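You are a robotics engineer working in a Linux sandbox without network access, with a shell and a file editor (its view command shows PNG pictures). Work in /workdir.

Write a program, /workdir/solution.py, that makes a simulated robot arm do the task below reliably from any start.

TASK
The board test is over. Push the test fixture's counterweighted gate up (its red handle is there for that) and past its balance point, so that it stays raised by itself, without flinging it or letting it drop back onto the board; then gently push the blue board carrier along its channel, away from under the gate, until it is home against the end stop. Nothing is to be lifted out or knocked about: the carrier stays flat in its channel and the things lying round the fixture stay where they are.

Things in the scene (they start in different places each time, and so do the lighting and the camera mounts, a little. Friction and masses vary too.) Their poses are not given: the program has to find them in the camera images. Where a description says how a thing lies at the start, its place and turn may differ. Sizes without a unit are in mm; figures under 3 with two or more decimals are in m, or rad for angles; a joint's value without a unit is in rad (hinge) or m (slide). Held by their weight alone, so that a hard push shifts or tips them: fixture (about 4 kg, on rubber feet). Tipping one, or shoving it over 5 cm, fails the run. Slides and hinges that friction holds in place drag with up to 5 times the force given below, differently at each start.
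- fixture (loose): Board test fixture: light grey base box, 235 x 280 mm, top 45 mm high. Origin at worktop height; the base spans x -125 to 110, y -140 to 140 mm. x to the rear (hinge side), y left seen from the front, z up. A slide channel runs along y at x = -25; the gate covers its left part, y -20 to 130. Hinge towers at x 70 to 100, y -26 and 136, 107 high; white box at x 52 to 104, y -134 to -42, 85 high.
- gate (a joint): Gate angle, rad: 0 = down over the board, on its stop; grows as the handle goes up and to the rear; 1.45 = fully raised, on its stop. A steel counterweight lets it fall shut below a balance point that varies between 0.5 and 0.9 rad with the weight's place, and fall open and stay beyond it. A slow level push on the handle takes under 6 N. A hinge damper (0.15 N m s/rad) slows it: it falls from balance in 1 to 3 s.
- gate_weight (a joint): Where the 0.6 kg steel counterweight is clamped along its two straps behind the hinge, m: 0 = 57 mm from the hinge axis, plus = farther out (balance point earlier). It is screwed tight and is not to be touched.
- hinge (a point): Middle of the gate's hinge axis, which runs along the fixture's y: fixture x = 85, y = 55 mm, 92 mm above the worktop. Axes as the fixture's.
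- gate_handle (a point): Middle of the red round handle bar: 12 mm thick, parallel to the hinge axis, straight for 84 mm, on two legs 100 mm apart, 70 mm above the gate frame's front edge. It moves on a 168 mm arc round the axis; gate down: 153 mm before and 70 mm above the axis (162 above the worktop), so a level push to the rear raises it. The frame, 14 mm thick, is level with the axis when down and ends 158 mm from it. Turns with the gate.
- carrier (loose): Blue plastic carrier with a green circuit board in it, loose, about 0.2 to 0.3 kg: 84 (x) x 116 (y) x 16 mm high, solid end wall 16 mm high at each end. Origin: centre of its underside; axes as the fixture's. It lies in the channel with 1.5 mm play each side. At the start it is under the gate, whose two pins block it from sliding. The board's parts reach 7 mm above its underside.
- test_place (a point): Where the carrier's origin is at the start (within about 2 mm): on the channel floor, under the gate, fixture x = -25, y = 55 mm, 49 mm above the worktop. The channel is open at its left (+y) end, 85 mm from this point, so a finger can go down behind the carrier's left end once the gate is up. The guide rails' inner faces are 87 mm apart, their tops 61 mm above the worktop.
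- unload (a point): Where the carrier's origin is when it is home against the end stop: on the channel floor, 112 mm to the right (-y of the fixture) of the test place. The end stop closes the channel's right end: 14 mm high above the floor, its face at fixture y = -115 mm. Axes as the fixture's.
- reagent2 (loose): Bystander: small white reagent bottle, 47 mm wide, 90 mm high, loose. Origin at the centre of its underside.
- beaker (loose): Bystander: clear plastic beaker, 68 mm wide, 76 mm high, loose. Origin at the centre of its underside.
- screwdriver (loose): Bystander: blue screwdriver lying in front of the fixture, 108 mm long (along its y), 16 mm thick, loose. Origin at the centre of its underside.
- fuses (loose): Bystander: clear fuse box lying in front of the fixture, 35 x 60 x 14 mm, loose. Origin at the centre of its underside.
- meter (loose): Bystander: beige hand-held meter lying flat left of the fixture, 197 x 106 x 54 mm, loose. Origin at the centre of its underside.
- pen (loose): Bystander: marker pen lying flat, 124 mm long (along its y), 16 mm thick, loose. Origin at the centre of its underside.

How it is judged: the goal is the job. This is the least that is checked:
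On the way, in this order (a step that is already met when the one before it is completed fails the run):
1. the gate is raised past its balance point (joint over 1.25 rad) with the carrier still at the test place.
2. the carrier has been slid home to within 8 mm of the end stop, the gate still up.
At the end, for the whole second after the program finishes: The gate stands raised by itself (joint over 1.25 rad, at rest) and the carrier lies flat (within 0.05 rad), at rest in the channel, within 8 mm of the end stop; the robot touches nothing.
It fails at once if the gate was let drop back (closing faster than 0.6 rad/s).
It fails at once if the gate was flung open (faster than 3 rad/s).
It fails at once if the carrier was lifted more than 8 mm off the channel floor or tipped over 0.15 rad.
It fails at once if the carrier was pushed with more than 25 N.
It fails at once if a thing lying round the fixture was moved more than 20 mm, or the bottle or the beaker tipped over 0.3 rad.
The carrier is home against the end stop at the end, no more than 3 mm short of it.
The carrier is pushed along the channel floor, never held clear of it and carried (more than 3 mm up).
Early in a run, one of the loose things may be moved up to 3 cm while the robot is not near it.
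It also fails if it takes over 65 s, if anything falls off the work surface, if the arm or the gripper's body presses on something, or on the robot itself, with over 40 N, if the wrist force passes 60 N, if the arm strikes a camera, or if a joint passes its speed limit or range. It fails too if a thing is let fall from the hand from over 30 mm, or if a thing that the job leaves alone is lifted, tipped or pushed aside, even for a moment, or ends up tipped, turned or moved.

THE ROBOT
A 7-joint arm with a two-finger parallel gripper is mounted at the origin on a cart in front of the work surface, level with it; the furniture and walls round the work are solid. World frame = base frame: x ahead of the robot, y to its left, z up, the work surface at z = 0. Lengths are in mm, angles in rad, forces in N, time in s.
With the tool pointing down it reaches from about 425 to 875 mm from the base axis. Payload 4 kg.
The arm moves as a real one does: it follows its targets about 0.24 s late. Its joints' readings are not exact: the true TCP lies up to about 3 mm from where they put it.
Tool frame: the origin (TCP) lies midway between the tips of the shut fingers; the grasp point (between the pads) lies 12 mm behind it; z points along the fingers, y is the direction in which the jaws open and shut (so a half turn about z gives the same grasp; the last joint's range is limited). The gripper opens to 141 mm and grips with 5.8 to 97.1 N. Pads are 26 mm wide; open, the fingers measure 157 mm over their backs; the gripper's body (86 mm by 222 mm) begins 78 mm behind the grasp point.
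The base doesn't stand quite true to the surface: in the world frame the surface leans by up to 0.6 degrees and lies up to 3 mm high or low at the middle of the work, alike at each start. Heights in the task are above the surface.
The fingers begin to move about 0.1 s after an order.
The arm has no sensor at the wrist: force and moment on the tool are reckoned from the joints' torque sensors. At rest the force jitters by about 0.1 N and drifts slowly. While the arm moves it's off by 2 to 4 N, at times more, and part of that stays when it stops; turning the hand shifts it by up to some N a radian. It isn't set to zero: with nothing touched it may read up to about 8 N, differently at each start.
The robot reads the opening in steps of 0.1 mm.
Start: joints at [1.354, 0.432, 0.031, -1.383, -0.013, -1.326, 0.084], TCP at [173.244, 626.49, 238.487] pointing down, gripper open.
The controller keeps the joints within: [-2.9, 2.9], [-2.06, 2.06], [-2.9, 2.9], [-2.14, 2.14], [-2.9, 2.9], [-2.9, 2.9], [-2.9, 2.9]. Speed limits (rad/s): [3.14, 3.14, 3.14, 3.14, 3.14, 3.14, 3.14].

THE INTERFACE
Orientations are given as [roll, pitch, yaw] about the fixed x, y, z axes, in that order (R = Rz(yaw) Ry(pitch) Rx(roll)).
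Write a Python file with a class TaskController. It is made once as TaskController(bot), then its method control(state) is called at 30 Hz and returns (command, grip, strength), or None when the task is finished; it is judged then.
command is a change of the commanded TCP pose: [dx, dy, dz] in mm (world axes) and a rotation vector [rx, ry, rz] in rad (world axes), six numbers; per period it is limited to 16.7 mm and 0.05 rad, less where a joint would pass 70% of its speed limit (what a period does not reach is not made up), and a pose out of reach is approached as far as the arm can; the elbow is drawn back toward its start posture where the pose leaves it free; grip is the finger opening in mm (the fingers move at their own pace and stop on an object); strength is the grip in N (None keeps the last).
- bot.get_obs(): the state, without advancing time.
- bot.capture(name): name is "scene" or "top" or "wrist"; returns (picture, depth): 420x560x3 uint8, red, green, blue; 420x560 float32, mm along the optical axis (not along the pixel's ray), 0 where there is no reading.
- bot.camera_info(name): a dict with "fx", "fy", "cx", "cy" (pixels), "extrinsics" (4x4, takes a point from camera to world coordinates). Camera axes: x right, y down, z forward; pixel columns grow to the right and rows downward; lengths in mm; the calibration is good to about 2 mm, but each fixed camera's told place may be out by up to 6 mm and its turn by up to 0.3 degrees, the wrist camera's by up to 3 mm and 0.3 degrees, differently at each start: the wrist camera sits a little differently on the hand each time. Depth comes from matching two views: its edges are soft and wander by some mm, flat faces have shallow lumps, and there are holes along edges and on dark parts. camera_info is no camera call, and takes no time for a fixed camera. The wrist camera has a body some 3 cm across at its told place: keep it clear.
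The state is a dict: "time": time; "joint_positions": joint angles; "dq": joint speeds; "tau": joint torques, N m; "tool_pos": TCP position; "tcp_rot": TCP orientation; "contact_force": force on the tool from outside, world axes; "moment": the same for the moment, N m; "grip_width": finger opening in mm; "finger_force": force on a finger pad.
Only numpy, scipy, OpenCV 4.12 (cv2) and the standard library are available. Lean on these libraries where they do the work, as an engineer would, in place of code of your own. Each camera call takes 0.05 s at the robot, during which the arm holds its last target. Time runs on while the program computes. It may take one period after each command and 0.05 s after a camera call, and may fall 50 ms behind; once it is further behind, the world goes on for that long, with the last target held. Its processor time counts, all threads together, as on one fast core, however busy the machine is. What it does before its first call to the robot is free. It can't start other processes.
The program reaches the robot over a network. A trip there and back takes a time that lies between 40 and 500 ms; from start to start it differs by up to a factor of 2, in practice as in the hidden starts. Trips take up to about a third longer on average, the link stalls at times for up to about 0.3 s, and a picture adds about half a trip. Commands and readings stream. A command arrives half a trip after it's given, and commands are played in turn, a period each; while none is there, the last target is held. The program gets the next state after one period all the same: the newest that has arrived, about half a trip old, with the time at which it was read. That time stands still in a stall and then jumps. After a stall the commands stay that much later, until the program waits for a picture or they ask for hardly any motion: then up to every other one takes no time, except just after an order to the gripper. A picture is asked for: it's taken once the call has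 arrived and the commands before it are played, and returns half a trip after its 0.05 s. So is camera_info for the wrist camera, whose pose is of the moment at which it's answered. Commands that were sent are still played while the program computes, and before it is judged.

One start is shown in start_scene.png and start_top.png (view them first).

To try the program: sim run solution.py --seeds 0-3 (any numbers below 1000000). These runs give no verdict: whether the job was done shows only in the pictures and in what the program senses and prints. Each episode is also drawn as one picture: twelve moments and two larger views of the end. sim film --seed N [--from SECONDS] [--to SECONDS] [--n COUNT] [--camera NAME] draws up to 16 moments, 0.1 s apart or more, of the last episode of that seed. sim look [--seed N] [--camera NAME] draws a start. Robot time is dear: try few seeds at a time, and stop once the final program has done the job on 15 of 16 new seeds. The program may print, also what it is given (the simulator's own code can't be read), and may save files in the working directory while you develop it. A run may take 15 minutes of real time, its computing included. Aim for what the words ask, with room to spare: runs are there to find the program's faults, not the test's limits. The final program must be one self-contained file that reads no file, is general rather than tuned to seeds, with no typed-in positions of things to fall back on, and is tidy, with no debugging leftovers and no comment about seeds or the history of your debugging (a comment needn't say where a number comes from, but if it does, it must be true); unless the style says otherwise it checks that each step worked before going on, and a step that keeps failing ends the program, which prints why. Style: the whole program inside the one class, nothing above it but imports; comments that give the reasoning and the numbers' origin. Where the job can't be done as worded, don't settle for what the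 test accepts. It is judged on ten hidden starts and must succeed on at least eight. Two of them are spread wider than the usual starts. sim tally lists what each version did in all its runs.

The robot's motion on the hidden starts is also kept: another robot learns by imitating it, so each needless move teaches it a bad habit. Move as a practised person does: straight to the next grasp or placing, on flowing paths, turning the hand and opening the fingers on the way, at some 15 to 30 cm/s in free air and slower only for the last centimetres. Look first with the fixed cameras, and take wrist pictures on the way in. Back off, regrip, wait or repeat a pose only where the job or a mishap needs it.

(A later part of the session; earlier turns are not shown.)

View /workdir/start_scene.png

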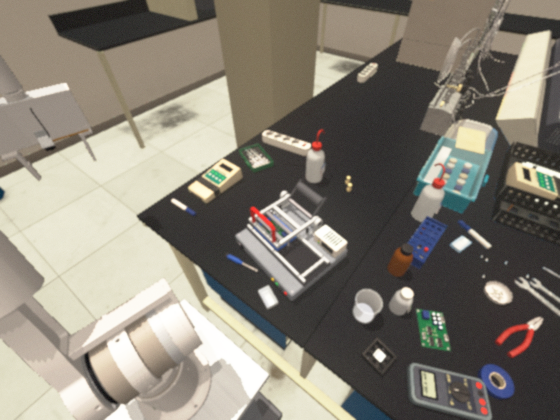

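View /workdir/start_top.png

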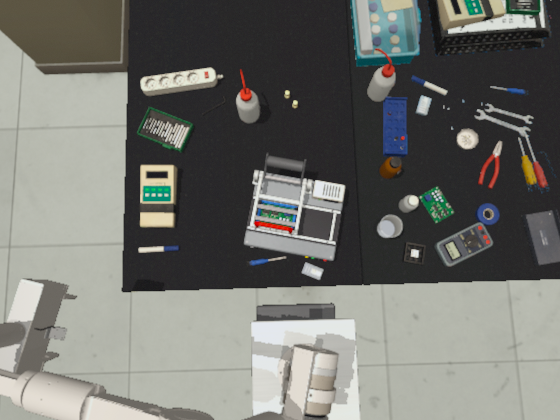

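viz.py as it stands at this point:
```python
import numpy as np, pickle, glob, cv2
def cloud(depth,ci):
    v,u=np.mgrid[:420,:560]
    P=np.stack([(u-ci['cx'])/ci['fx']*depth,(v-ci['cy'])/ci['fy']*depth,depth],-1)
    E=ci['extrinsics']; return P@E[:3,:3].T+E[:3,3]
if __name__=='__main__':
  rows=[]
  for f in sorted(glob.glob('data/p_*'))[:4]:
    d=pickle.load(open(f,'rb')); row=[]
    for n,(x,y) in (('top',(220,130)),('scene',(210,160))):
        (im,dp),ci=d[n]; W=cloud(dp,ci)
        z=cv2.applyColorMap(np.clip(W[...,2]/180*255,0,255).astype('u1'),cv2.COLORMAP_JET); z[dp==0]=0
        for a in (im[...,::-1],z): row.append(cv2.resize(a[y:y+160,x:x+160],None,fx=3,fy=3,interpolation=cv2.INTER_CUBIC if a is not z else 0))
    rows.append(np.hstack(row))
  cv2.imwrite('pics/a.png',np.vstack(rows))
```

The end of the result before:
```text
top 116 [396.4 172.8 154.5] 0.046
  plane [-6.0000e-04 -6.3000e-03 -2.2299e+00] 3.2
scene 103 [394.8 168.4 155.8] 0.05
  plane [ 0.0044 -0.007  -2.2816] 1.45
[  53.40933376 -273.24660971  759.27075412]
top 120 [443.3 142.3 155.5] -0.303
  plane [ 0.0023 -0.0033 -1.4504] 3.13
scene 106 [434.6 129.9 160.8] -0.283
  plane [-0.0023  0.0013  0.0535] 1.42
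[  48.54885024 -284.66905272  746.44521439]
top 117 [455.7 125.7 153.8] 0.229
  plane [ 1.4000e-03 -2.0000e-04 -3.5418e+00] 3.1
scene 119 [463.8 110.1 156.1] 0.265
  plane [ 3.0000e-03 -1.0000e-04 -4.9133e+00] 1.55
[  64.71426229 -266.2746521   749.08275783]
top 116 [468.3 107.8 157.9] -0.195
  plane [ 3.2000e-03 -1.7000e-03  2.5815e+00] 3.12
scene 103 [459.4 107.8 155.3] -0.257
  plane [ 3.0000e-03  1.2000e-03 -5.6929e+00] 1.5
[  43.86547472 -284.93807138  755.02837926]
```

```bash
cd /workdir; cat > probe2.py <<'E'
import numpy as np, pickle, time
from scipy.spatial.transform import Rotation as Rot
def cloud(depth,ci):
    v,u=np.mgrid[:420,:560]
    P=np.stack([(u-ci['cx'])/ci['fx']*depth,(v-ci['cy'])/ci['fy']*depth,depth],-1)
    E=ci['extrinsics']; return P@E[:3,:3].T+E[:3,3]
class TaskController:
    def __init__(s,bot):
        s.bot=bot; s.g=s.run(); s.log=[]; s.pics={}; s.grip=141
    def control(s,st):
        s.st=st
        c=next(s.g,None)
        s.log.append((st,s.p.copy(),s.R.as_rotvec()))
        if c is None:
            pickle.dump((s.log,s.pics),open('data/q.pkl','wb')); return None
        return c,s.grip,None
    def snap(s,k,names=('wrist',)):
        for n in names: s.pics[k+n]=(s.bot.capture(n),s.bot.camera_info(n),s.bot.get_obs())
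    def wait(s,t):
        for i in range(int(t*30)): yield np.zeros(6)
    def path(s,f,T,smooth=True):
        n=int(T*30)
        for i in range(1,n+1):
            u=i/n
            if smooth: u=u*u*(3-2*u)
            p,R=f(u); c=np.r_[p-s.p,(R*s.R.inv()).as_rotvec()]; s.p,s.R=p,R; yield c
    def go(s,p,R,T):
        p0,R0=s.p,s.R; d=(R*R0.inv()).as_rotvec()
        yield from s.path(lambda u:(p0+u*(p-p0),Rot.from_rotvec(u*d)*R0),T)
    def run(s):
        s.p=np.array([173.244, 626.49, 238.487]); s.R=Rot.from_euler('xyz',[np.pi,0,1.3])
        yield from s.wait(.5)
        s.snap('a',('top','scene','wrist'))
        (im,dp),ci,_=s.pics['ascene']; W=cloud(dp,ci); r,g,b=[im[...,i].astype(int) for i in range(3)]
        m=(r>1.8*g)&(r>1.8*b)&(r>70)&(dp>0)&(W[...,2]>140)&(W[...,2]<180)&(abs(W[...,1])<300)&(W[...,0]<650)
        P=W[m]; c=P.mean(0); ax=np.linalg.svd(P[:,:2]-c[:2])[2][0]; yaw=np.arctan(ax[0]/-ax[1]); print(c,yaw)
        Z=Rot.from_euler('z',yaw); o=np.r_[c[:2],0]-Z.apply([-70,55,0]); F=lambda *p:o+Z.apply(p)
        s.pics['F']=(o,yaw)
        D=Rot.from_euler('xyz',[np.pi,0,yaw]); s.grip=0
        yield from s.go(F(-90,90,230),D,3); yield from s.wait(1); s.snap('b',('wrist','scene','top'))
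        yield from s.go(F(-90,55,145),D,1); yield from s.wait(1); s.snap('c')
        def arc(u):
            a=.429+u*1.2; return F(85-168*np.cos(a)-19,55,92+168*np.sin(a)-17),D
        yield from s.path(arc,3); yield from s.wait(1.5); s.snap('d',('wrist','scene'))
        yield from s.go(F(-40,125,240),D,1.5); yield from s.wait(1); s.snap('e',('wrist','scene','top'))
        yield from s.go(F(-70,125,130),D,1.5); yield from s.wait(1); s.snap('f',('wrist','scene'))
        yield from s.go(np.array([380,150,150.]),D*Rot.from_euler('xyz',[.1,0,.3]),1.5); yield from s.wait(1); s.snap('g',('scene',))
E
sim run probe2.py --seeds 2 --film; ls pics
```

```text
seed 2: ran (23.87 s)
  peaks (forces smoothed over 0.04 s; joint_speed as a share of its limit): {'wrist_N': 21.32, 'joint_speed': 0.11}
  printed:
    [458.88746453 107.0568696  155.10480932] -0.2464927592043548
seed 2 drawn, picture: /workdir/pics/film_5_2.png
1 run
a.png
film_5_2.png
look_1.png
```

View /workdir/pics/film_5_2.png

```bash
cd /workdir; cp data/q.pkl data/q2.pkl; cat > v3.py <<'E'
from viz import *
np.set_printoptions(precision=2,suppress=True,linewidth=200)
log,pics=pickle.load(open('data/q2.pkl','rb'))
for st,p,r in log[::8]: print('%.2f'%st['time'],p,st['tool_pos']-p,st['contact_force'],st['joint_positions'],st['grip_width'],round(st['finger_force'],2))
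ims=[pics[k][0][0][...,::-1] for k in ('bwrist','cwrist','dwrist','ewrist','fwrist','fscene')]
cv2.imwrite('pics/a.png',np.vstack([np.hstack(ims[:3]),np.hstack(ims[3:])]))
E
python3 v3.py
```

View /workdir/pics/a.png

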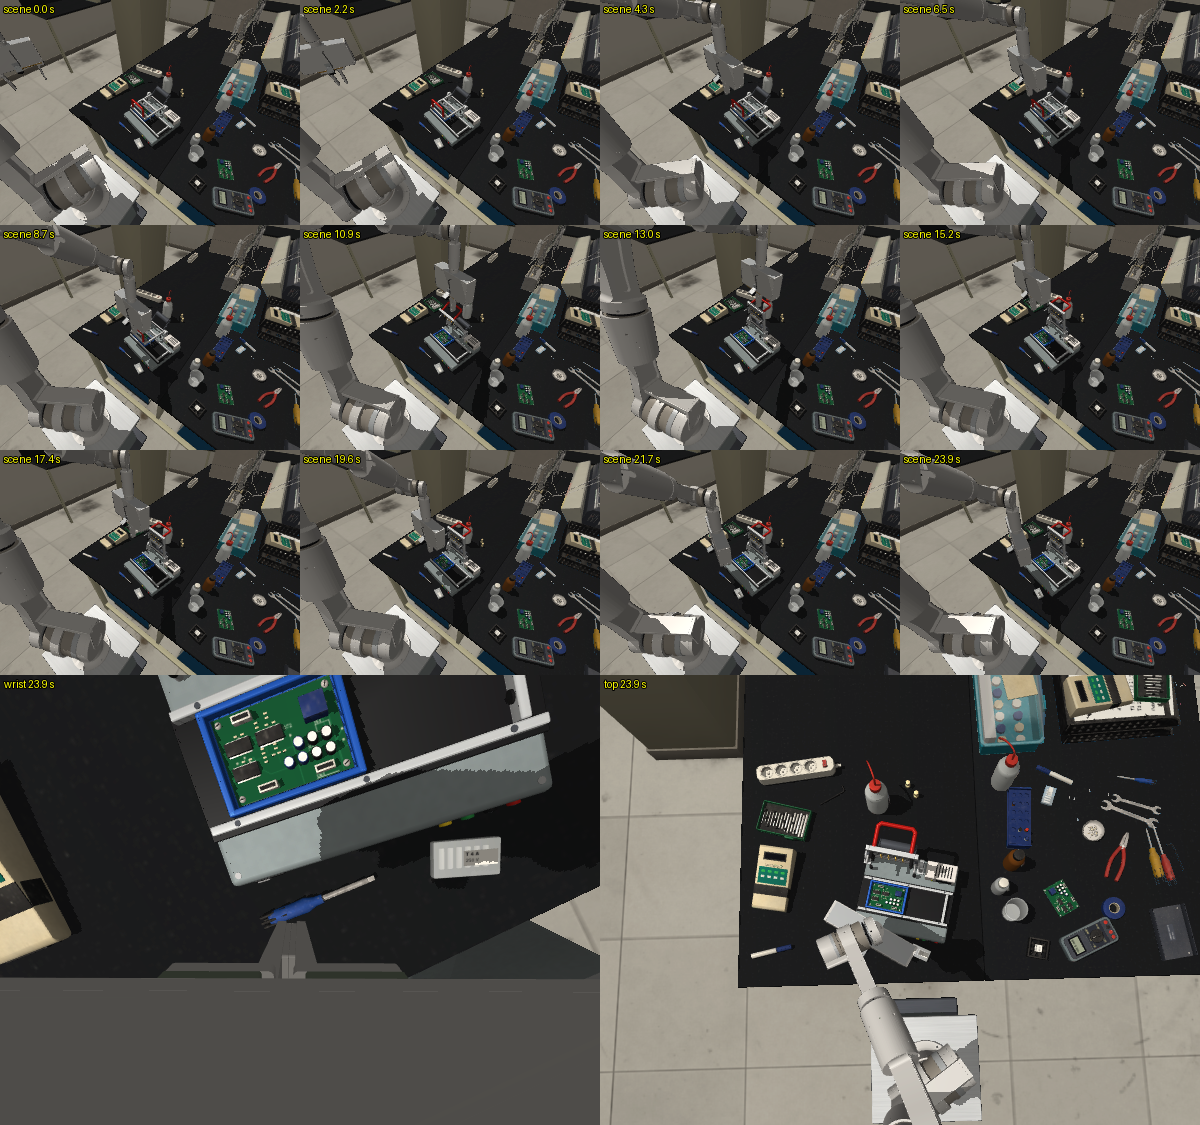

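```text
0.00 [173.24 626.49 238.49] [-0.31 -1.18 -5.35] [-0.16 -0.51 -3.85] [ 1.35  0.44  0.03 -1.39 -0.01 -1.32  0.09] 140.452 0.0
0.22 [173.24 626.49 238.49] [-0.31 -1.21 -5.41] [ 0.07 -1.65 -4.39] [ 1.35  0.44  0.03 -1.39 -0.01 -1.32  0.09] 140.452 0.0
1.23 [173.65 625.79 238.47] [-0.63 -0.53 -5.4 ] [-0.06 -1.24 -3.31] [ 1.35  0.44  0.03 -1.39 -0.01 -1.32  0.09] 140.452 0.0
1.48 [182.67 610.01 238.2 ] [-9.65 15.25 -5.13] [ 0.25 -1.24 -3.68] [ 1.35  0.44  0.03 -1.39 -0.01 -1.32  0.09] 133.792 0.0
1.76 [201.82 576.51 237.6 ] [-25.55  40.81  -1.17] [-0.24 -0.33 -5.48] [ 1.35  0.42  0.02 -1.4  -0.01 -1.32  0.1 ] 94.57199999999999 0.0
1.99 [228.79 529.33 236.77] [-38.43  65.42   1.01] [-1.15  0.45 -4.22] [ 1.34  0.39 -0.01 -1.45  0.   -1.3   0.14] 61.568 0.0
2.28 [261.26 472.54 235.77] [-43.61  77.57   1.76] [-0.84 -0.31 -4.27] [ 1.32  0.34 -0.06 -1.53  0.02 -1.28  0.2 ] 20.128 0.0
2.55 [296.92 410.18 234.67] [-48.67  87.47   2.19] [-1.62 -0.02 -4.34] [ 1.28  0.28 -0.11 -1.61  0.03 -1.25  0.28] 0.44399999999999995 0.0
2.83 [333.44 346.3  233.54] [-49.59  89.67   2.18] [-1.91  0.07 -4.63] [ 1.24  0.23 -0.18 -1.69  0.04 -1.23  0.36] 0.44399999999999995 0.0
3.08 [368.52 284.95 232.46] [-49.64  90.25   2.01] [-0.76 -1.42 -4.64] [ 1.17  0.19 -0.24 -1.74  0.05 -1.22  0.43] 0.44399999999999995 0.0
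3.33 [399.83 230.18 231.49] [-48.    87.76   1.8 ] [-1.06 -1.59 -4.9 ] [ 1.1   0.16 -0.29 -1.78  0.05 -1.21  0.48] 0.44399999999999995 0.0
3.62 [425.07 186.05 230.71] [-37.93  68.91   1.39] [-2.02 -0.91 -4.47] [ 1.    0.15 -0.35 -1.8   0.06 -1.2   0.53] 0.44399999999999995 0.0
3.87 [441.9  156.6  230.19] [-30.43  52.53   2.1 ] [-1.54 -1.2  -4.58] [ 0.91  0.15 -0.38 -1.8   0.06 -1.2   0.56] 0.44399999999999995 0.0
4.15 [448.03 145.88 230.  ] [-16.47  22.77   0.48] [-2.61 -1.97 -5.45] [ 0.83  0.17 -0.39 -1.79  0.07 -1.2   0.58] 0.44399999999999995 0.0
4.42 [448.03 145.88 230.  ] [-2.68  3.66  0.19] [-2.04 -0.76 -3.88] [ 0.77  0.18 -0.39 -1.78  0.07 -1.2   0.59] 0.44399999999999995 0.0
4.69 [448.03 145.88 230.  ] [ 0.14  1.34 -0.65] [-2.07 -1.63 -3.35] [ 0.74  0.18 -0.37 -1.78  0.07 -1.2   0.6 ] 0.44399999999999995 0.0
4.95 [448.03 145.88 230.  ] [1.98 1.26 0.39] [-1.81 -1.55 -4.31] [ 0.72  0.17 -0.34 -1.78  0.06 -1.2   0.61] 0.44399999999999995 0.0
6.04 [447.92 145.45 228.92] [0.12 0.44 1.08] [-2.14 -0.98 -3.3 ] [ 0.68  0.16 -0.29 -1.79  0.05 -1.2   0.62] 0.44399999999999995 0.0
6.31 [445.82 137.08 207.96] [ 1.59  8.34 21.35] [-0.29 -2.49 -3.87] [ 0.68  0.16 -0.29 -1.79  0.05 -1.2   0.62] 0.44399999999999995 0.0
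6.58 [442.5  123.88 174.92] [ 4.11 16.55 43.  ] [-1.51 -0.89 -3.49] [ 0.66  0.16 -0.28 -1.82  0.05 -1.17  0.61] 0.44399999999999995 0.0
6.83 [439.91 113.59 149.13] [ 4.57 16.3  42.52] [-1.61 -1.24 -2.53] [ 0.64  0.17 -0.28 -1.87  0.05 -1.11  0.58] 0.44399999999999995 0.0
7.08 [439.49 111.94 145.  ] [ 1.93  6.64 17.38] [-1.95 -1.96 -4.17] [ 0.61  0.19 -0.27 -1.92  0.06 -1.04  0.56] 0.44399999999999995 0.0
7.36 [439.49 111.94 145.  ] [0.34 0.98 2.65] [-1.39  0.07 -3.89] [ 0.6   0.2  -0.27 -1.95  0.06 -1.    0.54] 0.44399999999999995 0.0
7.62 [439.49 111.94 145.  ] [0.11 0.3  0.4 ] [-2.08 -1.43 -3.45] [ 0.59  0.2  -0.27 -1.95  0.06 -0.99  0.54] 0.44399999999999995 0.0
7.91 [439.49 111.94 145.  ] [-0.15  0.4  -0.22] [-1.64 -1.71 -4.21] [ 0.59  0.2  -0.26 -1.95  0.06 -0.99  0.54] 0.44399999999999995 0.0
8.47 [443.67 110.89 147.21] [-4.36  1.01 -2.93] [-1.27 -1.4  -3.5 ] [ 0.58  0.2  -0.26 -1.95  0.06 -0.99  0.54] 0.44399999999999995 0.0
8.72 [448.36 109.71 156.58] [ -8.16   0.63 -11.42] [-1.82 -1.58 -5.06] [ 0.58  0.2  -0.26 -1.95  0.06 -1.    0.54] 0.44399999999999995 0.0
8.99 [457.15 107.49 171.11] [-13.76   2.61 -20.11] [-4.74 -1.56 -4.12] [ 0.57  0.2  -0.25 -1.93  0.06 -1.02  0.54] 0.44399999999999995 1.42
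9.26 [470.48 104.14 188.29] [-22.24   4.92 -27.6 ] [-9.01 -3.14 -4.46] [ 0.56  0.2  -0.25 -1.91  0.06 -1.05  0.53] 0.44399999999999995 3.35
9.53 [488.25  99.67 205.56] [-30.29   7.25 -28.68] [-13.7   -4.55   0.05] [ 0.54  0.2  -0.24 -1.87  0.05 -1.09  0.52] 0.44399999999999995 4.76
9.80 [509.57  94.3  220.64] [-36.02   9.16 -23.98] [-15.44  -3.27   4.29] [ 0.51  0.21 -0.23 -1.81  0.05 -1.14  0.51] 0.44399999999999995 5.92
10.07 [532.74  88.47 231.98] [-44.43  11.7  -21.02] [-16.41  -2.4    9.05] [ 0.48  0.22 -0.22 -1.76  0.05 -1.18  0.49] 0.44399999999999995 6.99
10.35 [555.55  82.74 239.02] [-39.9   12.92 -14.43] [-3.64 -0.49 -4.37] [ 0.44  0.25 -0.2  -1.69  0.05 -1.21  0.47] 0.44399999999999995 0.47
10.61 [575.61  77.69 242.27] [-37.58   9.78  -8.84] [-2.6  -1.47 -5.3 ] [ 0.4   0.28 -0.19 -1.63  0.05 -1.24  0.45] 0.44399999999999995 0.01
10.87 [590.76  73.88 243.  ] [-31.15   5.75  -3.64] [-2.59 -0.92 -5.47] [ 0.36  0.31 -0.17 -1.57  0.05 -1.26  0.43] 0.44399999999999995 0.0
11.12 [599.13  71.77 242.78] [-21.16   4.18  -0.7 ] [-2.89 -1.07 -3.68] [ 0.33  0.34 -0.15 -1.53  0.05 -1.28  0.42] 0.44399999999999995 0.0
11.41 [600.25  71.49 242.72] [-7.86  1.44  1.91] [-3.   -2.98  4.66] [ 0.3   0.36 -0.13 -1.49  0.05 -1.3   0.41] 0.44399999999999995 4.3
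11.67 [600.25  71.49 242.72] [-0.37 -0.29  2.94] [-1.74 -3.47  5.48] [ 0.29  0.37 -0.12 -1.48  0.04 -1.3   0.4 ] 0.44399999999999995 5.28
11.95 [600.25  71.49 242.72] [ 1.45 -0.7   3.1 ] [-1.64 -2.67  8.88] [ 0.28  0.37 -0.11 -1.47  0.04 -1.3   0.41] 0.44399999999999995 6.25
12.22 [600.25  71.49 242.72] [ 2.53 -0.96  3.1 ] [-1.89 -2.18 12.24] [ 0.27  0.37 -0.1  -1.47  0.03 -1.3   0.41] 0.44399999999999995 8.38
12.48 [600.25  71.49 242.72] [ 3.46 -1.19  3.13] [-2.32 -1.97 14.69] [ 0.26  0.37 -0.09 -1.47  0.03 -1.3   0.41] 0.44399999999999995 9.63
12.74 [600.25  71.49 242.72] [ 4.02 -1.31  3.26] [-2.75 -2.67 12.53] [ 0.26  0.37 -0.08 -1.47  0.02 -1.3   0.42] 0.44399999999999995 8.39
13.60 [594.06  77.74 242.54] [10.25 -7.56  3.48] [-4.07 -3.21 11.43] [ 0.25  0.36 -0.07 -1.47  0.02 -1.3   0.42] 0.44399999999999995 7.76
13.87 [575.57  96.41 242.01] [ 26.24 -25.62   3.83] [-0.55 -3.61  9.16] [ 0.25  0.36 -0.07 -1.48  0.02 -1.3   0.43] 0.44399999999999995 6.84
14.13 [551.07 121.16 241.31] [ 35.36 -45.21   2.35] [-0.49 -8.96  2.31] [ 0.27  0.34 -0.07 -1.52  0.01 -1.29  0.45] 0.44399999999999995 2.8
14.40 [526.97 145.5  240.62] [ 37.73 -36.68   0.35] [-0.29 -3.98 -2.45] [ 0.31  0.3  -0.05 -1.57  0.02 -1.27  0.51] 0.44399999999999995 0.74
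14.68 [509.69 162.95 240.13] [ 26.91 -23.36   0.4 ] [-1.31 -3.01 -4.99] [ 0.37  0.26 -0.04 -1.62  0.01 -1.26  0.57] 0.44399999999999995 0.0
14.94 [505.06 167.62 240.  ] [ 12.15 -11.6    0.43] [ 0.29 -2.52 -4.9 ] [ 0.41  0.24 -0.03 -1.66  0.01 -1.25  0.62] 0.44399999999999995 0.0
15.20 [505.06 167.62 240.  ] [ 1.98 -1.69  0.14] [-1.69 -2.37 -4.35] [ 0.43  0.22 -0.03 -1.67  0.01 -1.25  0.64] 0.44399999999999995 0.0
15.47 [505.06 167.62 240.  ] [ 0.21  0.12 -0.04] [-0.51 -1.65 -2.67] [ 0.43  0.22 -0.03 -1.68  0.01 -1.24  0.65] 0.44399999999999995 0.0
15.74 [505.06 167.62 240.  ] [-0.02  0.52 -0.03] [-1.37 -1.89 -3.99] [ 0.44  0.22 -0.03 -1.68  0.01 -1.24  0.65] 0.44399999999999995 0.0
16.77 [504.41 167.78 237.55] [ 0.38 -0.3   2.5 ] [-1.32 -2.46 -4.71] [ 0.44  0.22 -0.03 -1.68  0.01 -1.24  0.65] 0.44399999999999995 0.0
17.02 [499.96 168.9  220.71] [ 5.28 -0.86 19.34] [-1.24 -2.35 -5.69] [ 0.44  0.22 -0.03 -1.68  0.01 -1.24  0.65] 0.44399999999999995 0.0
17.28 [492.93 170.67 194.13] [11.21 -2.5  41.77] [-0.97 -1.73 -3.53] [ 0.44  0.22 -0.03 -1.69  0.01 -1.23  0.65] 0.44399999999999995 0.0
17.56 [485.29 172.6  165.24] [13.74 -3.28 51.79] [-0.99 -2.72 -3.33] [ 0.45  0.23 -0.04 -1.72  0.01 -1.19  0.65] 0.44399999999999995 0.0
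17.82 [478.99 174.18 141.44] [13.28 -3.15 49.57] [-1.   -1.56 -3.6 ] [ 0.46  0.24 -0.04 -1.77  0.01 -1.13  0.66] 0.44399999999999995 0.0
18.09 [476.01 174.93 130.16] [ 8.69 -2.01 32.22] [-1.77 -1.33 -3.27] [ 0.47  0.25 -0.04 -1.83  0.01 -1.06  0.67] 0.44399999999999995 0.0
18.36 [475.97 174.94 130.  ] [ 2.91 -0.64 10.78] [-1.9  -0.78 -3.35] [ 0.48  0.27 -0.05 -1.86  0.01 -1.01  0.67] 0.44399999999999995 0.0
18.61 [475.97 174.94 130.  ] [ 0.56 -0.1   1.96] [-1.57 -1.1  -4.  ] [ 0.49  0.27 -0.05 -1.88  0.02 -0.99  0.68] 0.44399999999999995 0.0
18.89 [475.97 174.94 130.  ] [ 0.15 -0.01  0.29] [-1.   -0.9  -3.39] [ 0.49  0.28 -0.05 -1.88  0.02 -0.98  0.68] 0.44399999999999995 0.0
19.17 [475.83 174.9  130.03] [ 0.12  0.   -0.02] [-1.64 -0.52 -3.72] [ 0.49  0.28 -0.05 -1.88  0.02 -0.98  0.68] 0.44399999999999995 0.0
20.08 [465.99 172.35 132.08] [ 9.56  2.44 -2.33] [-1.55 -1.09 -4.11] [ 0.5   0.28 -0.06 -1.88  0.02 -0.98  0.67] 0.44399999999999995 0.0
20.35 [445.23 166.95 136.41] [24.74  6.48 -6.58] [-0.29 -2.   -5.31] [ 0.5   0.27 -0.06 -1.9   0.03 -0.98  0.69] 0.44399999999999995 0.0
20.61 [420.02 160.4  141.66] [33.53  8.66 -7.1 ] [-0.92 -0.65 -4.6 ] [ 0.51  0.23 -0.08 -1.94  0.04 -0.96  0.73] 0.44399999999999995 0.0
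20.88 [396.83 154.37 146.49] [34.73  8.9  -7.04] [-0.76 -1.25 -4.61] [ 0.53  0.17 -0.1  -1.99  0.05 -0.95  0.79] 0.44399999999999995 0.0
21.12 [382.14 150.56 149.55] [27.43  7.05 -5.31] [-1.14 -0.78 -4.97] [ 0.55  0.11 -0.11 -2.04  0.07 -0.93  0.85] 0.44399999999999995 0.0
21.41 [380. 150. 150.] [ 9.44  2.41 -1.65] [-1.05 -1.14 -5.69] [ 0.58  0.06 -0.14 -2.09  0.07 -0.92  0.91] 0.44399999999999995 0.0
21.68 [380. 150. 150.] [ 1.53  0.42 -0.2 ] [-0.64 -1.19 -3.92] [ 0.6   0.04 -0.16 -2.11  0.08 -0.91  0.94] 0.44399999999999995 0.0
21.93 [380. 150. 150.] [ 0.26  0.08 -0.06] [-0.42 -2.29 -4.71] [ 0.6   0.04 -0.16 -2.11  0.08 -0.91  0.94] 0.44399999999999995 0.0
22.22 [380. 150. 150.] [ 0.05 -0.   -0.02] [-0.11 -2.13 -4.75] [ 0.61  0.04 -0.16 -2.11  0.08 -0.91  0.94] 0.44399999999999995 0.0
```

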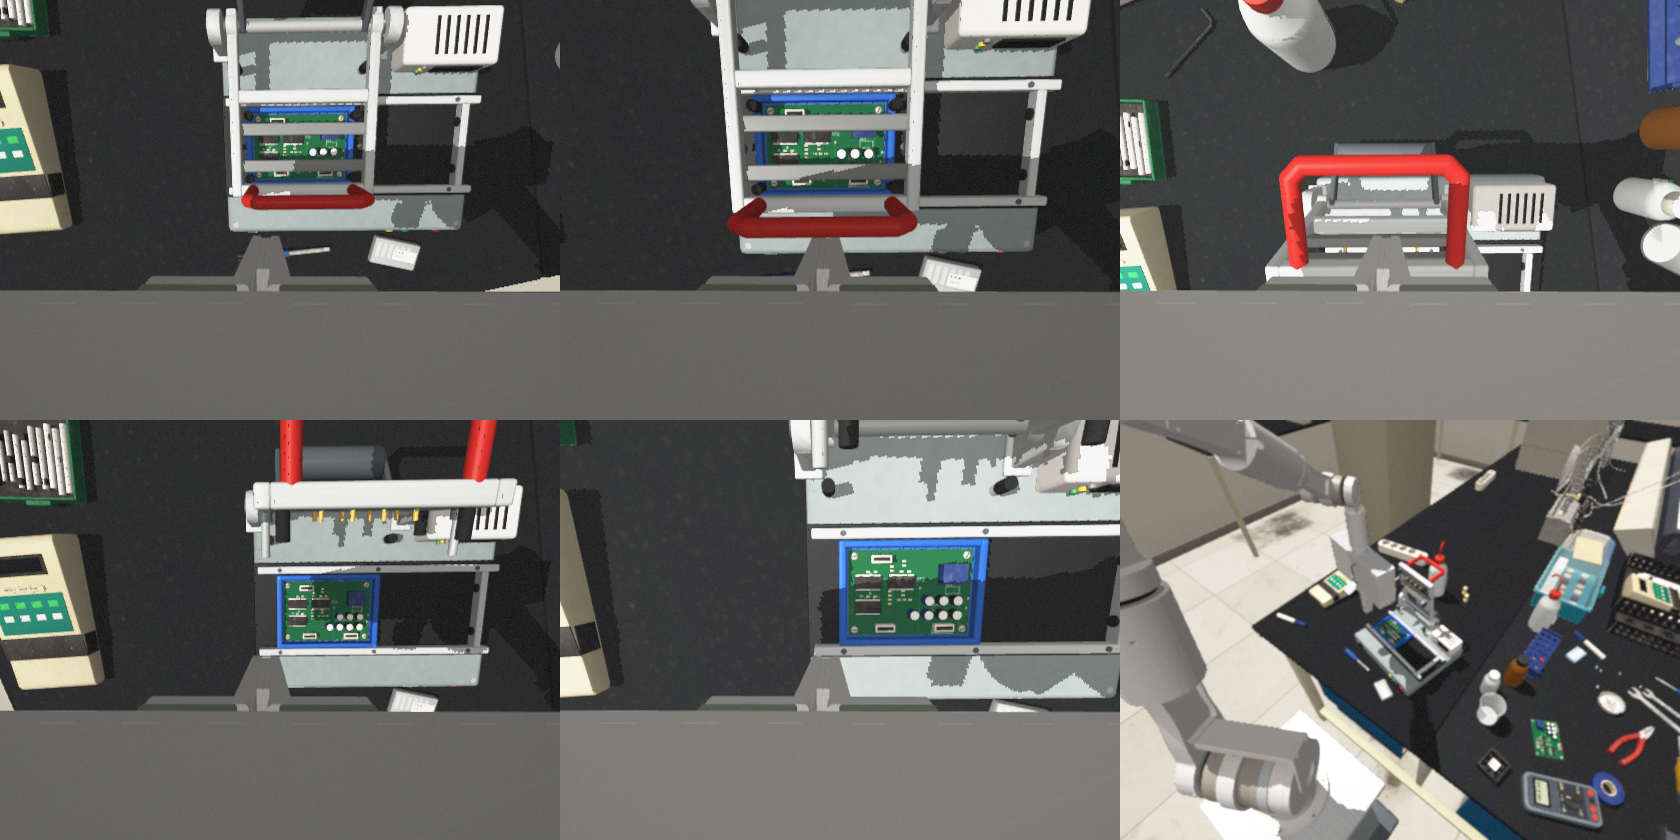

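```bash
cd /workdir; cat > v4.py <<'E'
from viz import *
from scipy.spatial.transform import Rotation as Rot
from scipy.optimize import least_squares
np.set_printoptions(precision=2,suppress=True,linewidth=200)
log,pics=pickle.load(open('data/q2.pkl','rb'))
def fk(q,k):
    R=np.eye(3);p=np.zeros(3)
    ax='zyzyzyz'; sg=[1,1,1,-1,1,-1,1]
    off=[[0,0,k[0]],[0,0,0],[k[4],0,k[1]],[-k[5],0,0],[0,0,k[2]],[k[6],0,0],[0,0,k[3]]]
    for i in range(7):
        R=R@Rot.from_euler(ax[i],sg[i]*q[i]).as_matrix(); p=p+R@off[i]
    return p
L=[l[0] for l in log[::10]]
r=least_squares(lambda k:np.concatenate([fk(s['joint_positions'],k)-s['tool_pos'] for s in L]),[350,450,450,350,0,0,0]);print(r.x,abs(r.fun).max())
r=least_squares(lambda k:np.concatenate([fk(s['joint_positions'],np.r_[k,0,0,0])-s['tool_pos'] for s in L]),[350,450,450,350]);print(r.x,abs(r.fun).max())
o,yaw=pics['F']; Z=Rot.from_euler('z',yaw)
def ortho(P,C,a,b,ra,rb,s=3,key=None):
    im=np.full((int((rb[1]-rb[0])*s),int((ra[1]-ra[0])*s),3),(60,30,60),'u1')
    if key is not None: i=np.argsort(key); P=P[i];C=C[i]
    for p,c in zip(P,C): cv2.circle(im,(int((p[a]-ra[0])*s),int((rb[1]-p[b])*s)),1,tuple(int(x) for x in c[::-1]),-1)
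    for x in range(-400,400,20):
        X=int((x-ra[0])*s);Y=int((rb[1]-x)*s)
        cv2.line(im,(X,0),(X,8),(0,255,255));cv2.putText(im,str(x),(X-10,20),0,.35,(0,255,255));cv2.line(im,(0,Y),(8,Y),(0,255,255));cv2.putText(im,str(x),(10,Y+3),0,.35,(0,255,255))
    return im
def get(keys):
    Ps=[];Cs=[]
    for k in keys:
        (im,dp),ci,st=pics[k]; W=cloud(dp,ci); m=dp>0
        Ps.append(Z.inv().apply(W[m]-o));Cs.append(im[m])
    P=np.vstack(Ps);C=np.vstack(Cs); m=(abs(P[:,0])<220)&(abs(P[:,1])<(170 if 'wrist' in keys[0] else 260)); return P[m],C[m]
P,C=get(['bwrist']); m=P[:,2]<200;P=P[m];C=C[m]; a=ortho(P,C,0,1,(-160,180),(-160,160),key=P[:,2]); b=ortho(P,C,0,2,(-160,180),(-10,310))
P,C=get(['ewrist','fwrist']); c=ortho(P[P[:,2]<120],C[P[:,2]<120],0,1,(-160,180),(-160,160),key=P[P[:,2]<120,2]); d=ortho(P,C,0,2,(-160,180),(-10,310))
cv2.imwrite('pics/a.png',np.vstack([np.hstack([a,b]),np.hstack([c,d])]))
P,C=get(['fscene']); cv2.imwrite('pics/b.png',np.hstack([ortho(P,C,0,2,(-200,180),(-10,450),2),ortho(P,C,1,2,(-160,260),(-10,450),2)]))
for k in 'abcdef':
    (im,dp),ci,st=pics[k+'wrist']; R=Rot.from_euler('xyz',st['tcp_rot']); E=ci['extrinsics']
    print(R.inv().apply(E[:3,3]-st['tool_pos']),(R.inv()*Rot.from_matrix(E[:3,:3])).as_euler('xyz',degrees=True))
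    W=cloud(dp,ci); T=R.inv().apply(W[dp>0]-st['tool_pos']); print(dp[dp>0].min())
    if k=='b':
        m=(T[:,2]<15)&(T[:,2]>-150)&(T[:,0]<50); C=im[dp>0]
        cv2.imwrite('pics/c.png',np.hstack([ortho(T[m],C[m]+80,0,2,(-40,60),(-120,20),5),ortho(T[m],C[m]+80,1,2,(-80,80),(-120,20),5)]))
E
python3 v4.py
```

View /workdir/pics/a.png

View /workdir/pics/b.png

View /workdir/pics/c.png

```text
[ 223.72  304.36  429.67   17.42  -74.85 -160.67 -189.74] 55.446065325779216
[-122.32  382.56  469.47 -141.27] 54.48177402870091
[  66.65    3.9  -196.88] [-12.2    0.01  89.96]
50.02384
[  66.65    3.89 -196.88] [-12.19   0.01  89.96]
50.157784
[  66.65    3.9  -196.88] [-12.2    0.01  89.96]
50.114677
[  66.65    3.9  -196.88] [-12.2    0.01  89.96]
50.158115
[  66.65    3.9  -196.88] [-12.2    0.01  89.96]
50.18469
[  66.65    3.9  -196.88] [-12.2    0.01  89.96]
50.320805
```

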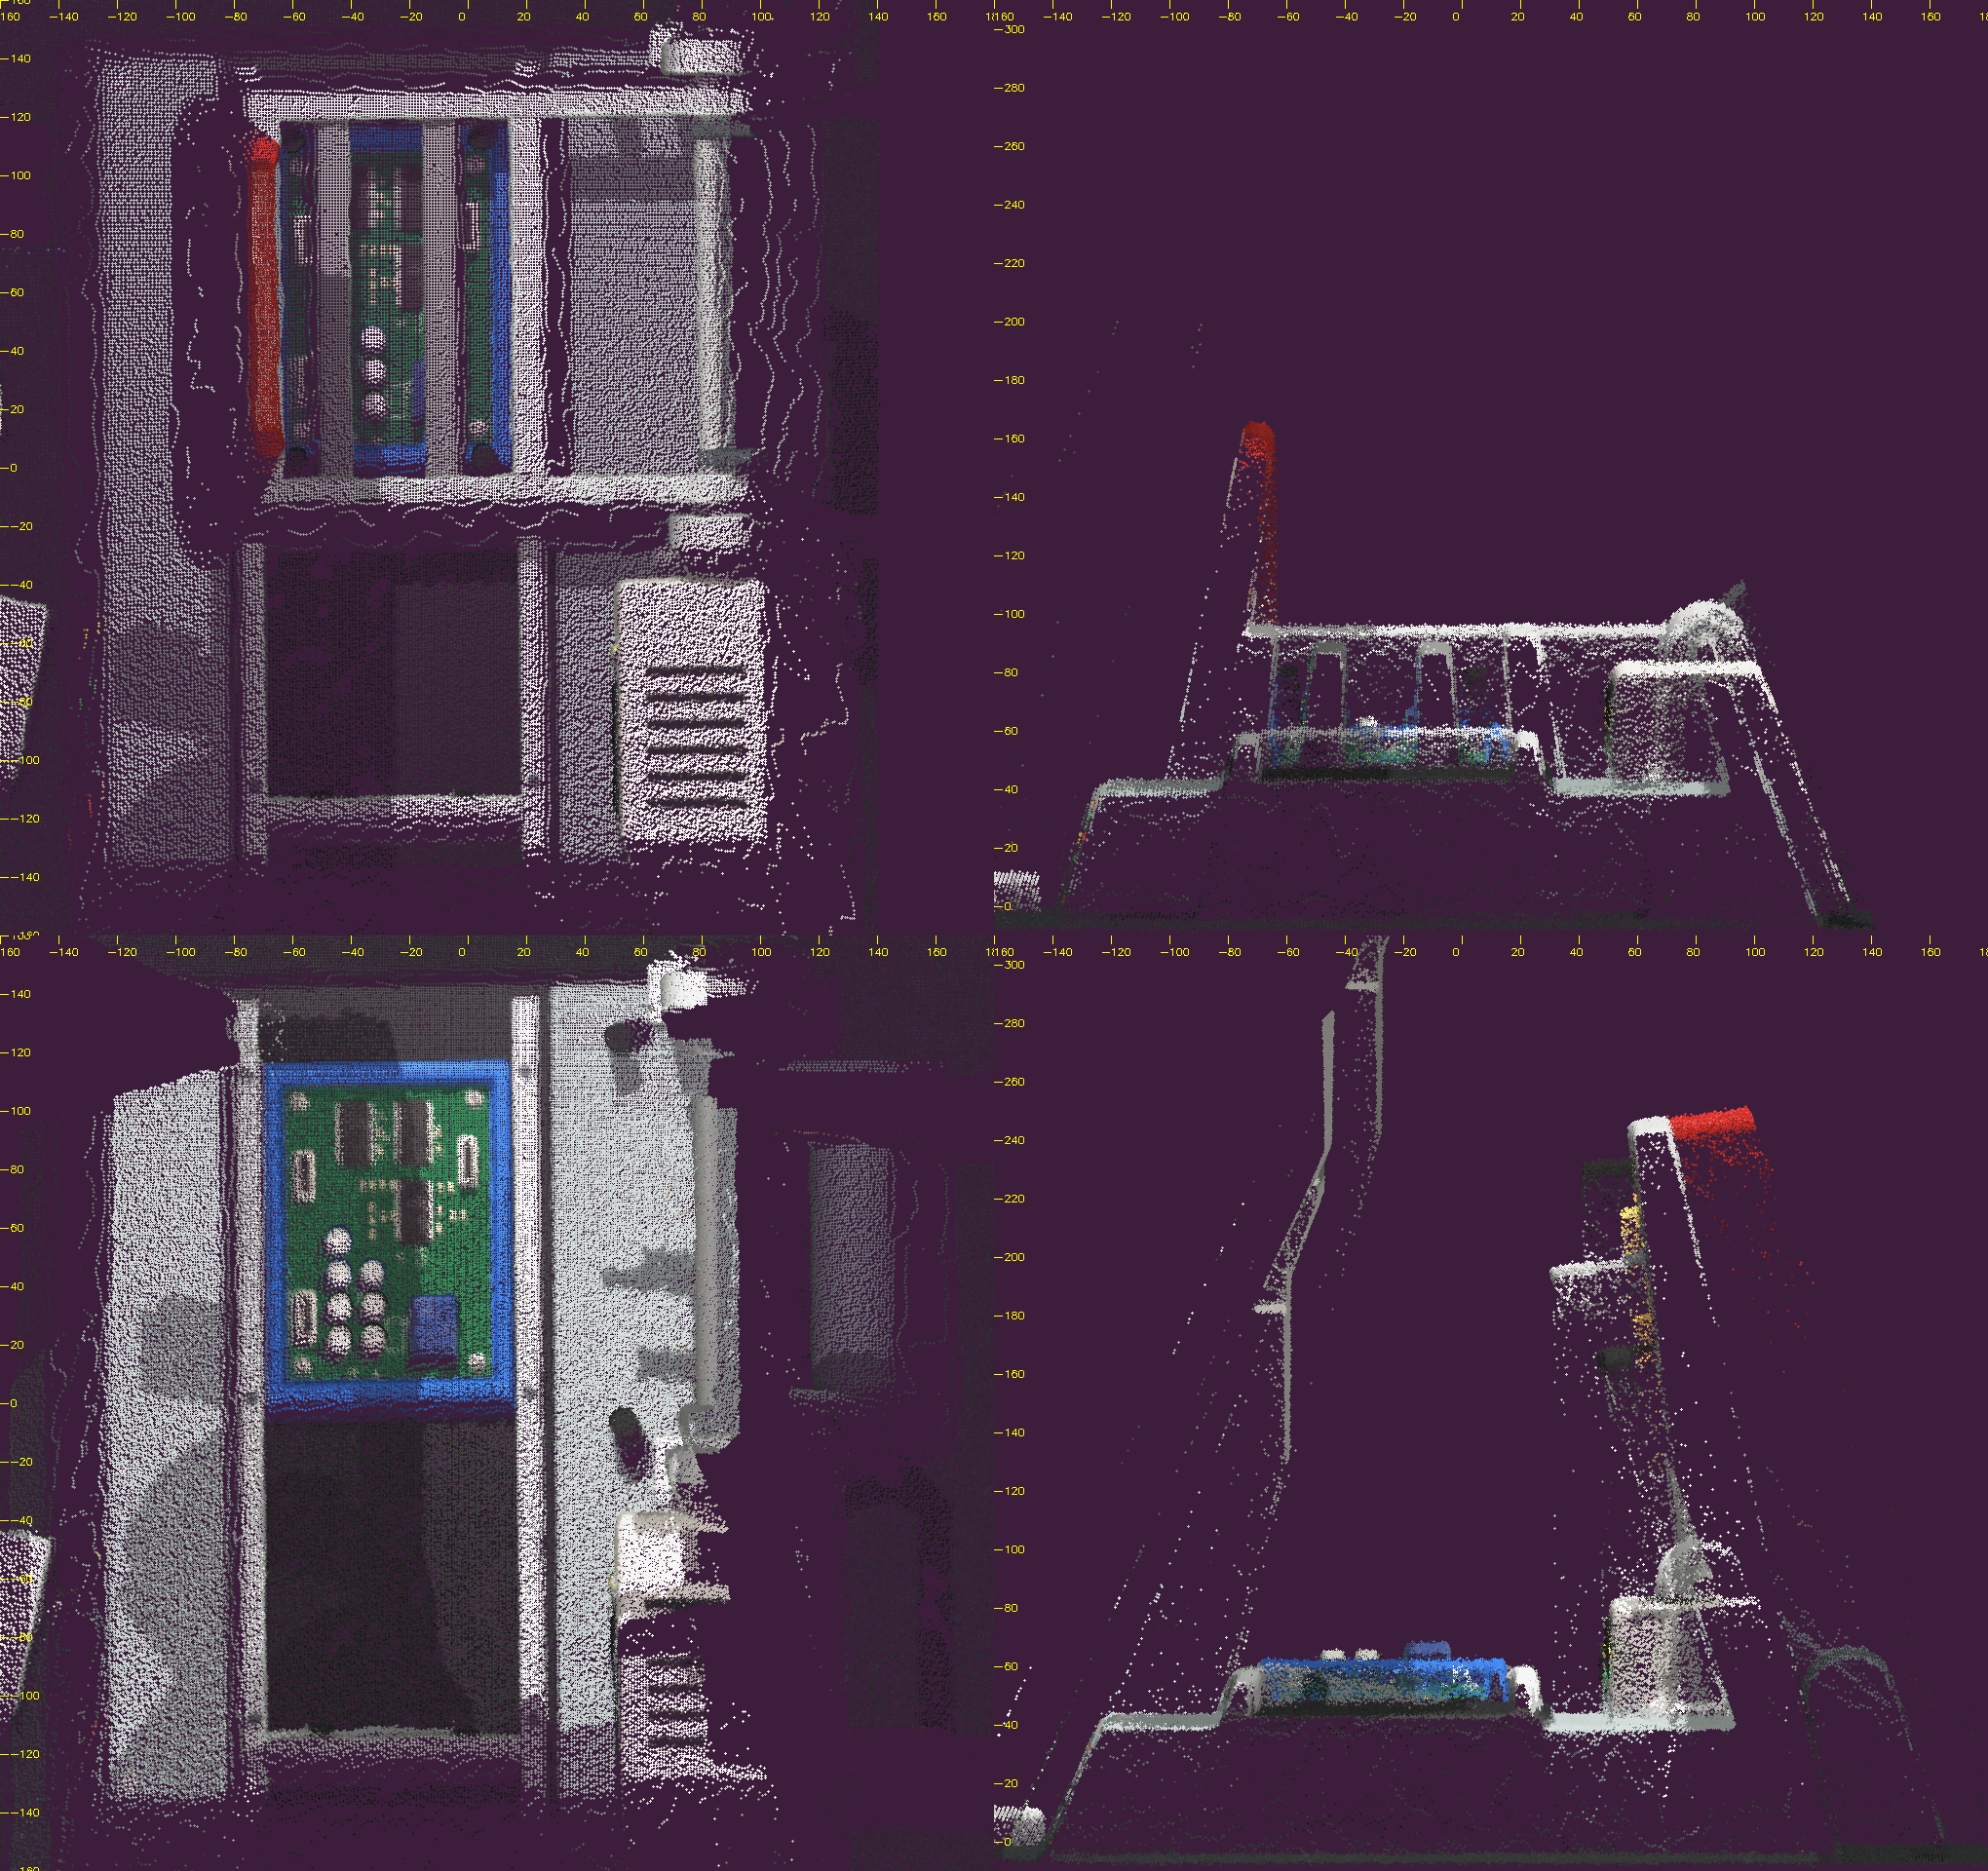

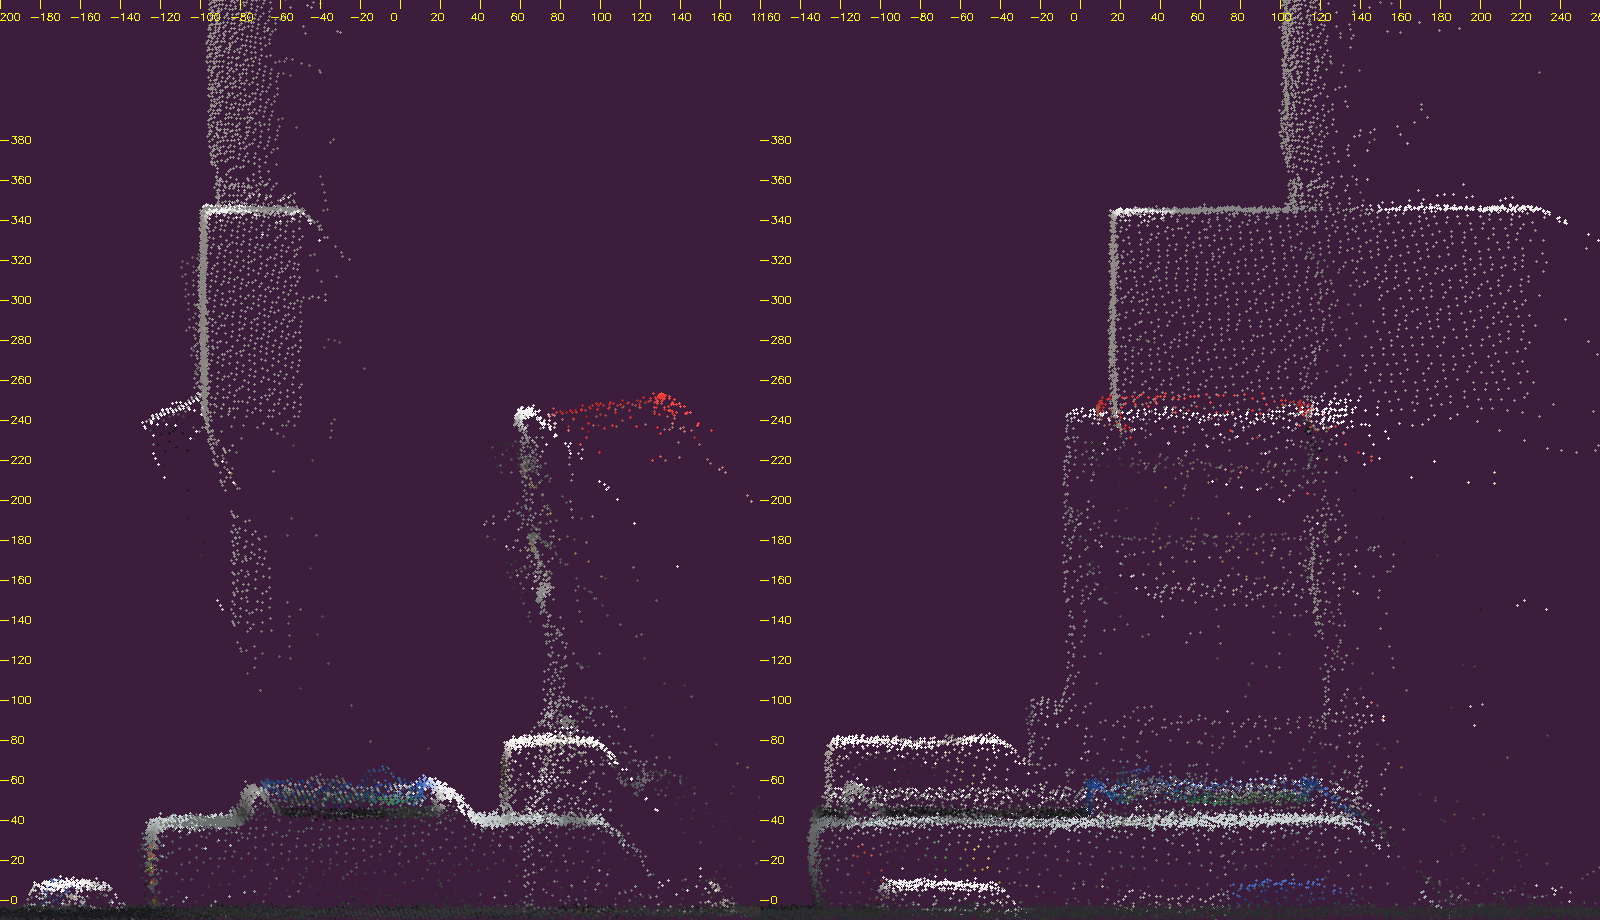

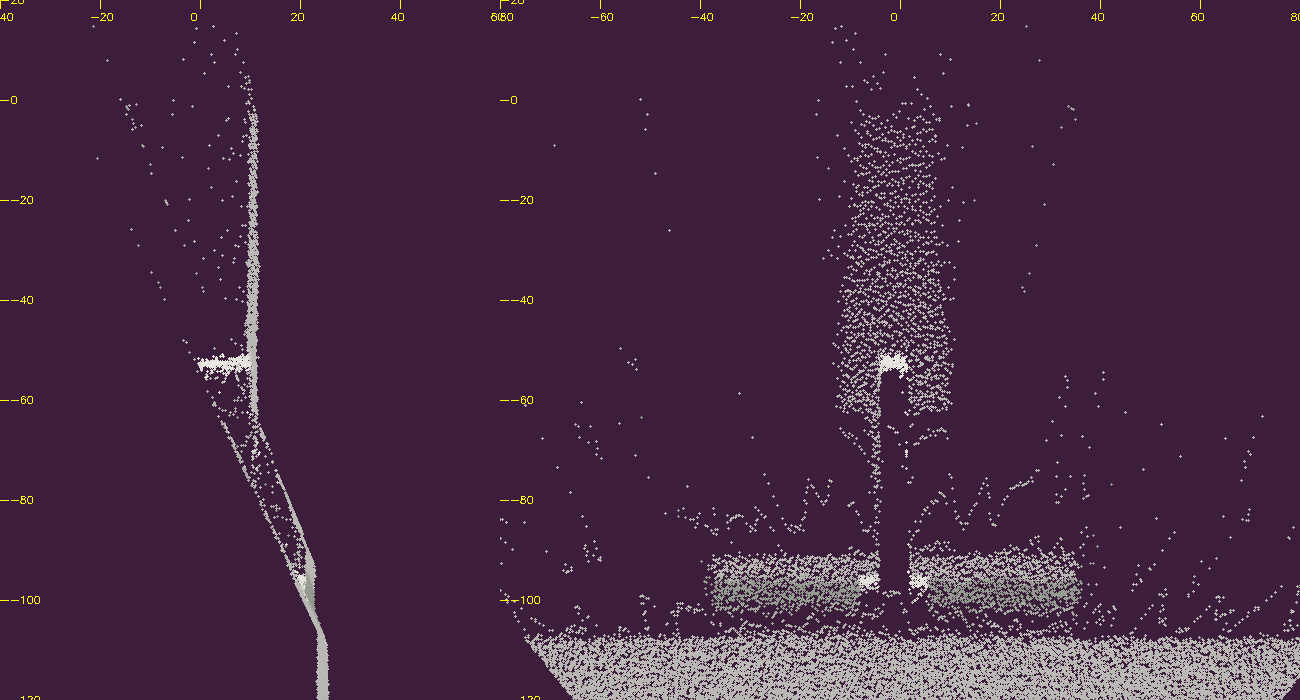

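```bash
cd /workdir; cat > v5.py <<'E'
from viz import *
from scipy.spatial.transform import Rotation as Rot
from scipy.optimize import least_squares
np.set_printoptions(precision=2,suppress=True,linewidth=200)
log,pics=pickle.load(open('data/q2.pkl','rb'))
L=[l[0] for l in log[::3]]
import itertools
def frames(q,sg):
    R=np.eye(3);o=[]
    for i in range(7):
        R=R@Rot.from_euler('zyzyzyz'[i],sg[i]*q[i]).as_matrix(); o.append(R)
    return o
best=[]
for sg in itertools.product([1,-1],repeat=7):
    X=[frames(s['joint_positions'],sg)[-1].T@Rot.from_euler('xyz',s['tcp_rot']).as_matrix() for s in L[::20]]
    best.append((np.std(X,0).max(),sg,X[0]))
best.sort(key=lambda t:t[0]); print(best[:3]); sg=best[0][1]
A=np.vstack([np.hstack(frames(s['joint_positions'],sg)) for s in L]); b=np.concatenate([s['tool_pos'] for s in L])
k=np.linalg.lstsq(A,b,rcond=1e-9)[0]; print(k.reshape(7,3),abs(A@k-b).max())
E
python3 v5.py
```

```text
[(np.float64(2.7031686950412356e-16), (1, 1, 1, -1, 1, -1, 1), array([[-1., -0., -0.],
       [ 0., -1.,  0.],
       [-0.,  0.,  1.]])), (np.float64(0.040156482276872005), (1, 1, 1, -1, -1, -1, 1), array([[-1.  , -0.01, -0.  ],
       [ 0.01, -1.  , -0.03],
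       [-0.  , -0.03,  1.  ]])), (np.float64(0.05928714741855049), (1, -1, 1, 1, 1, 1, 1), array([[-1.  ,  0.  ,  0.01],
       [ 0.  , -1.  ,  0.  ],
       [ 0.01,  0.  ,  1.  ]]))]
[[ -0.    36.27 242.78]
 [  0.    36.26 256.59]
 [  0.   -33.87 256.59]
 [  0.   -33.87 221.96]
 [ -0.   -26.32 221.96]
 [  0.   -26.32 180.87]
 [  0.     0.   180.87]] 2.5579538487363607e-12
```

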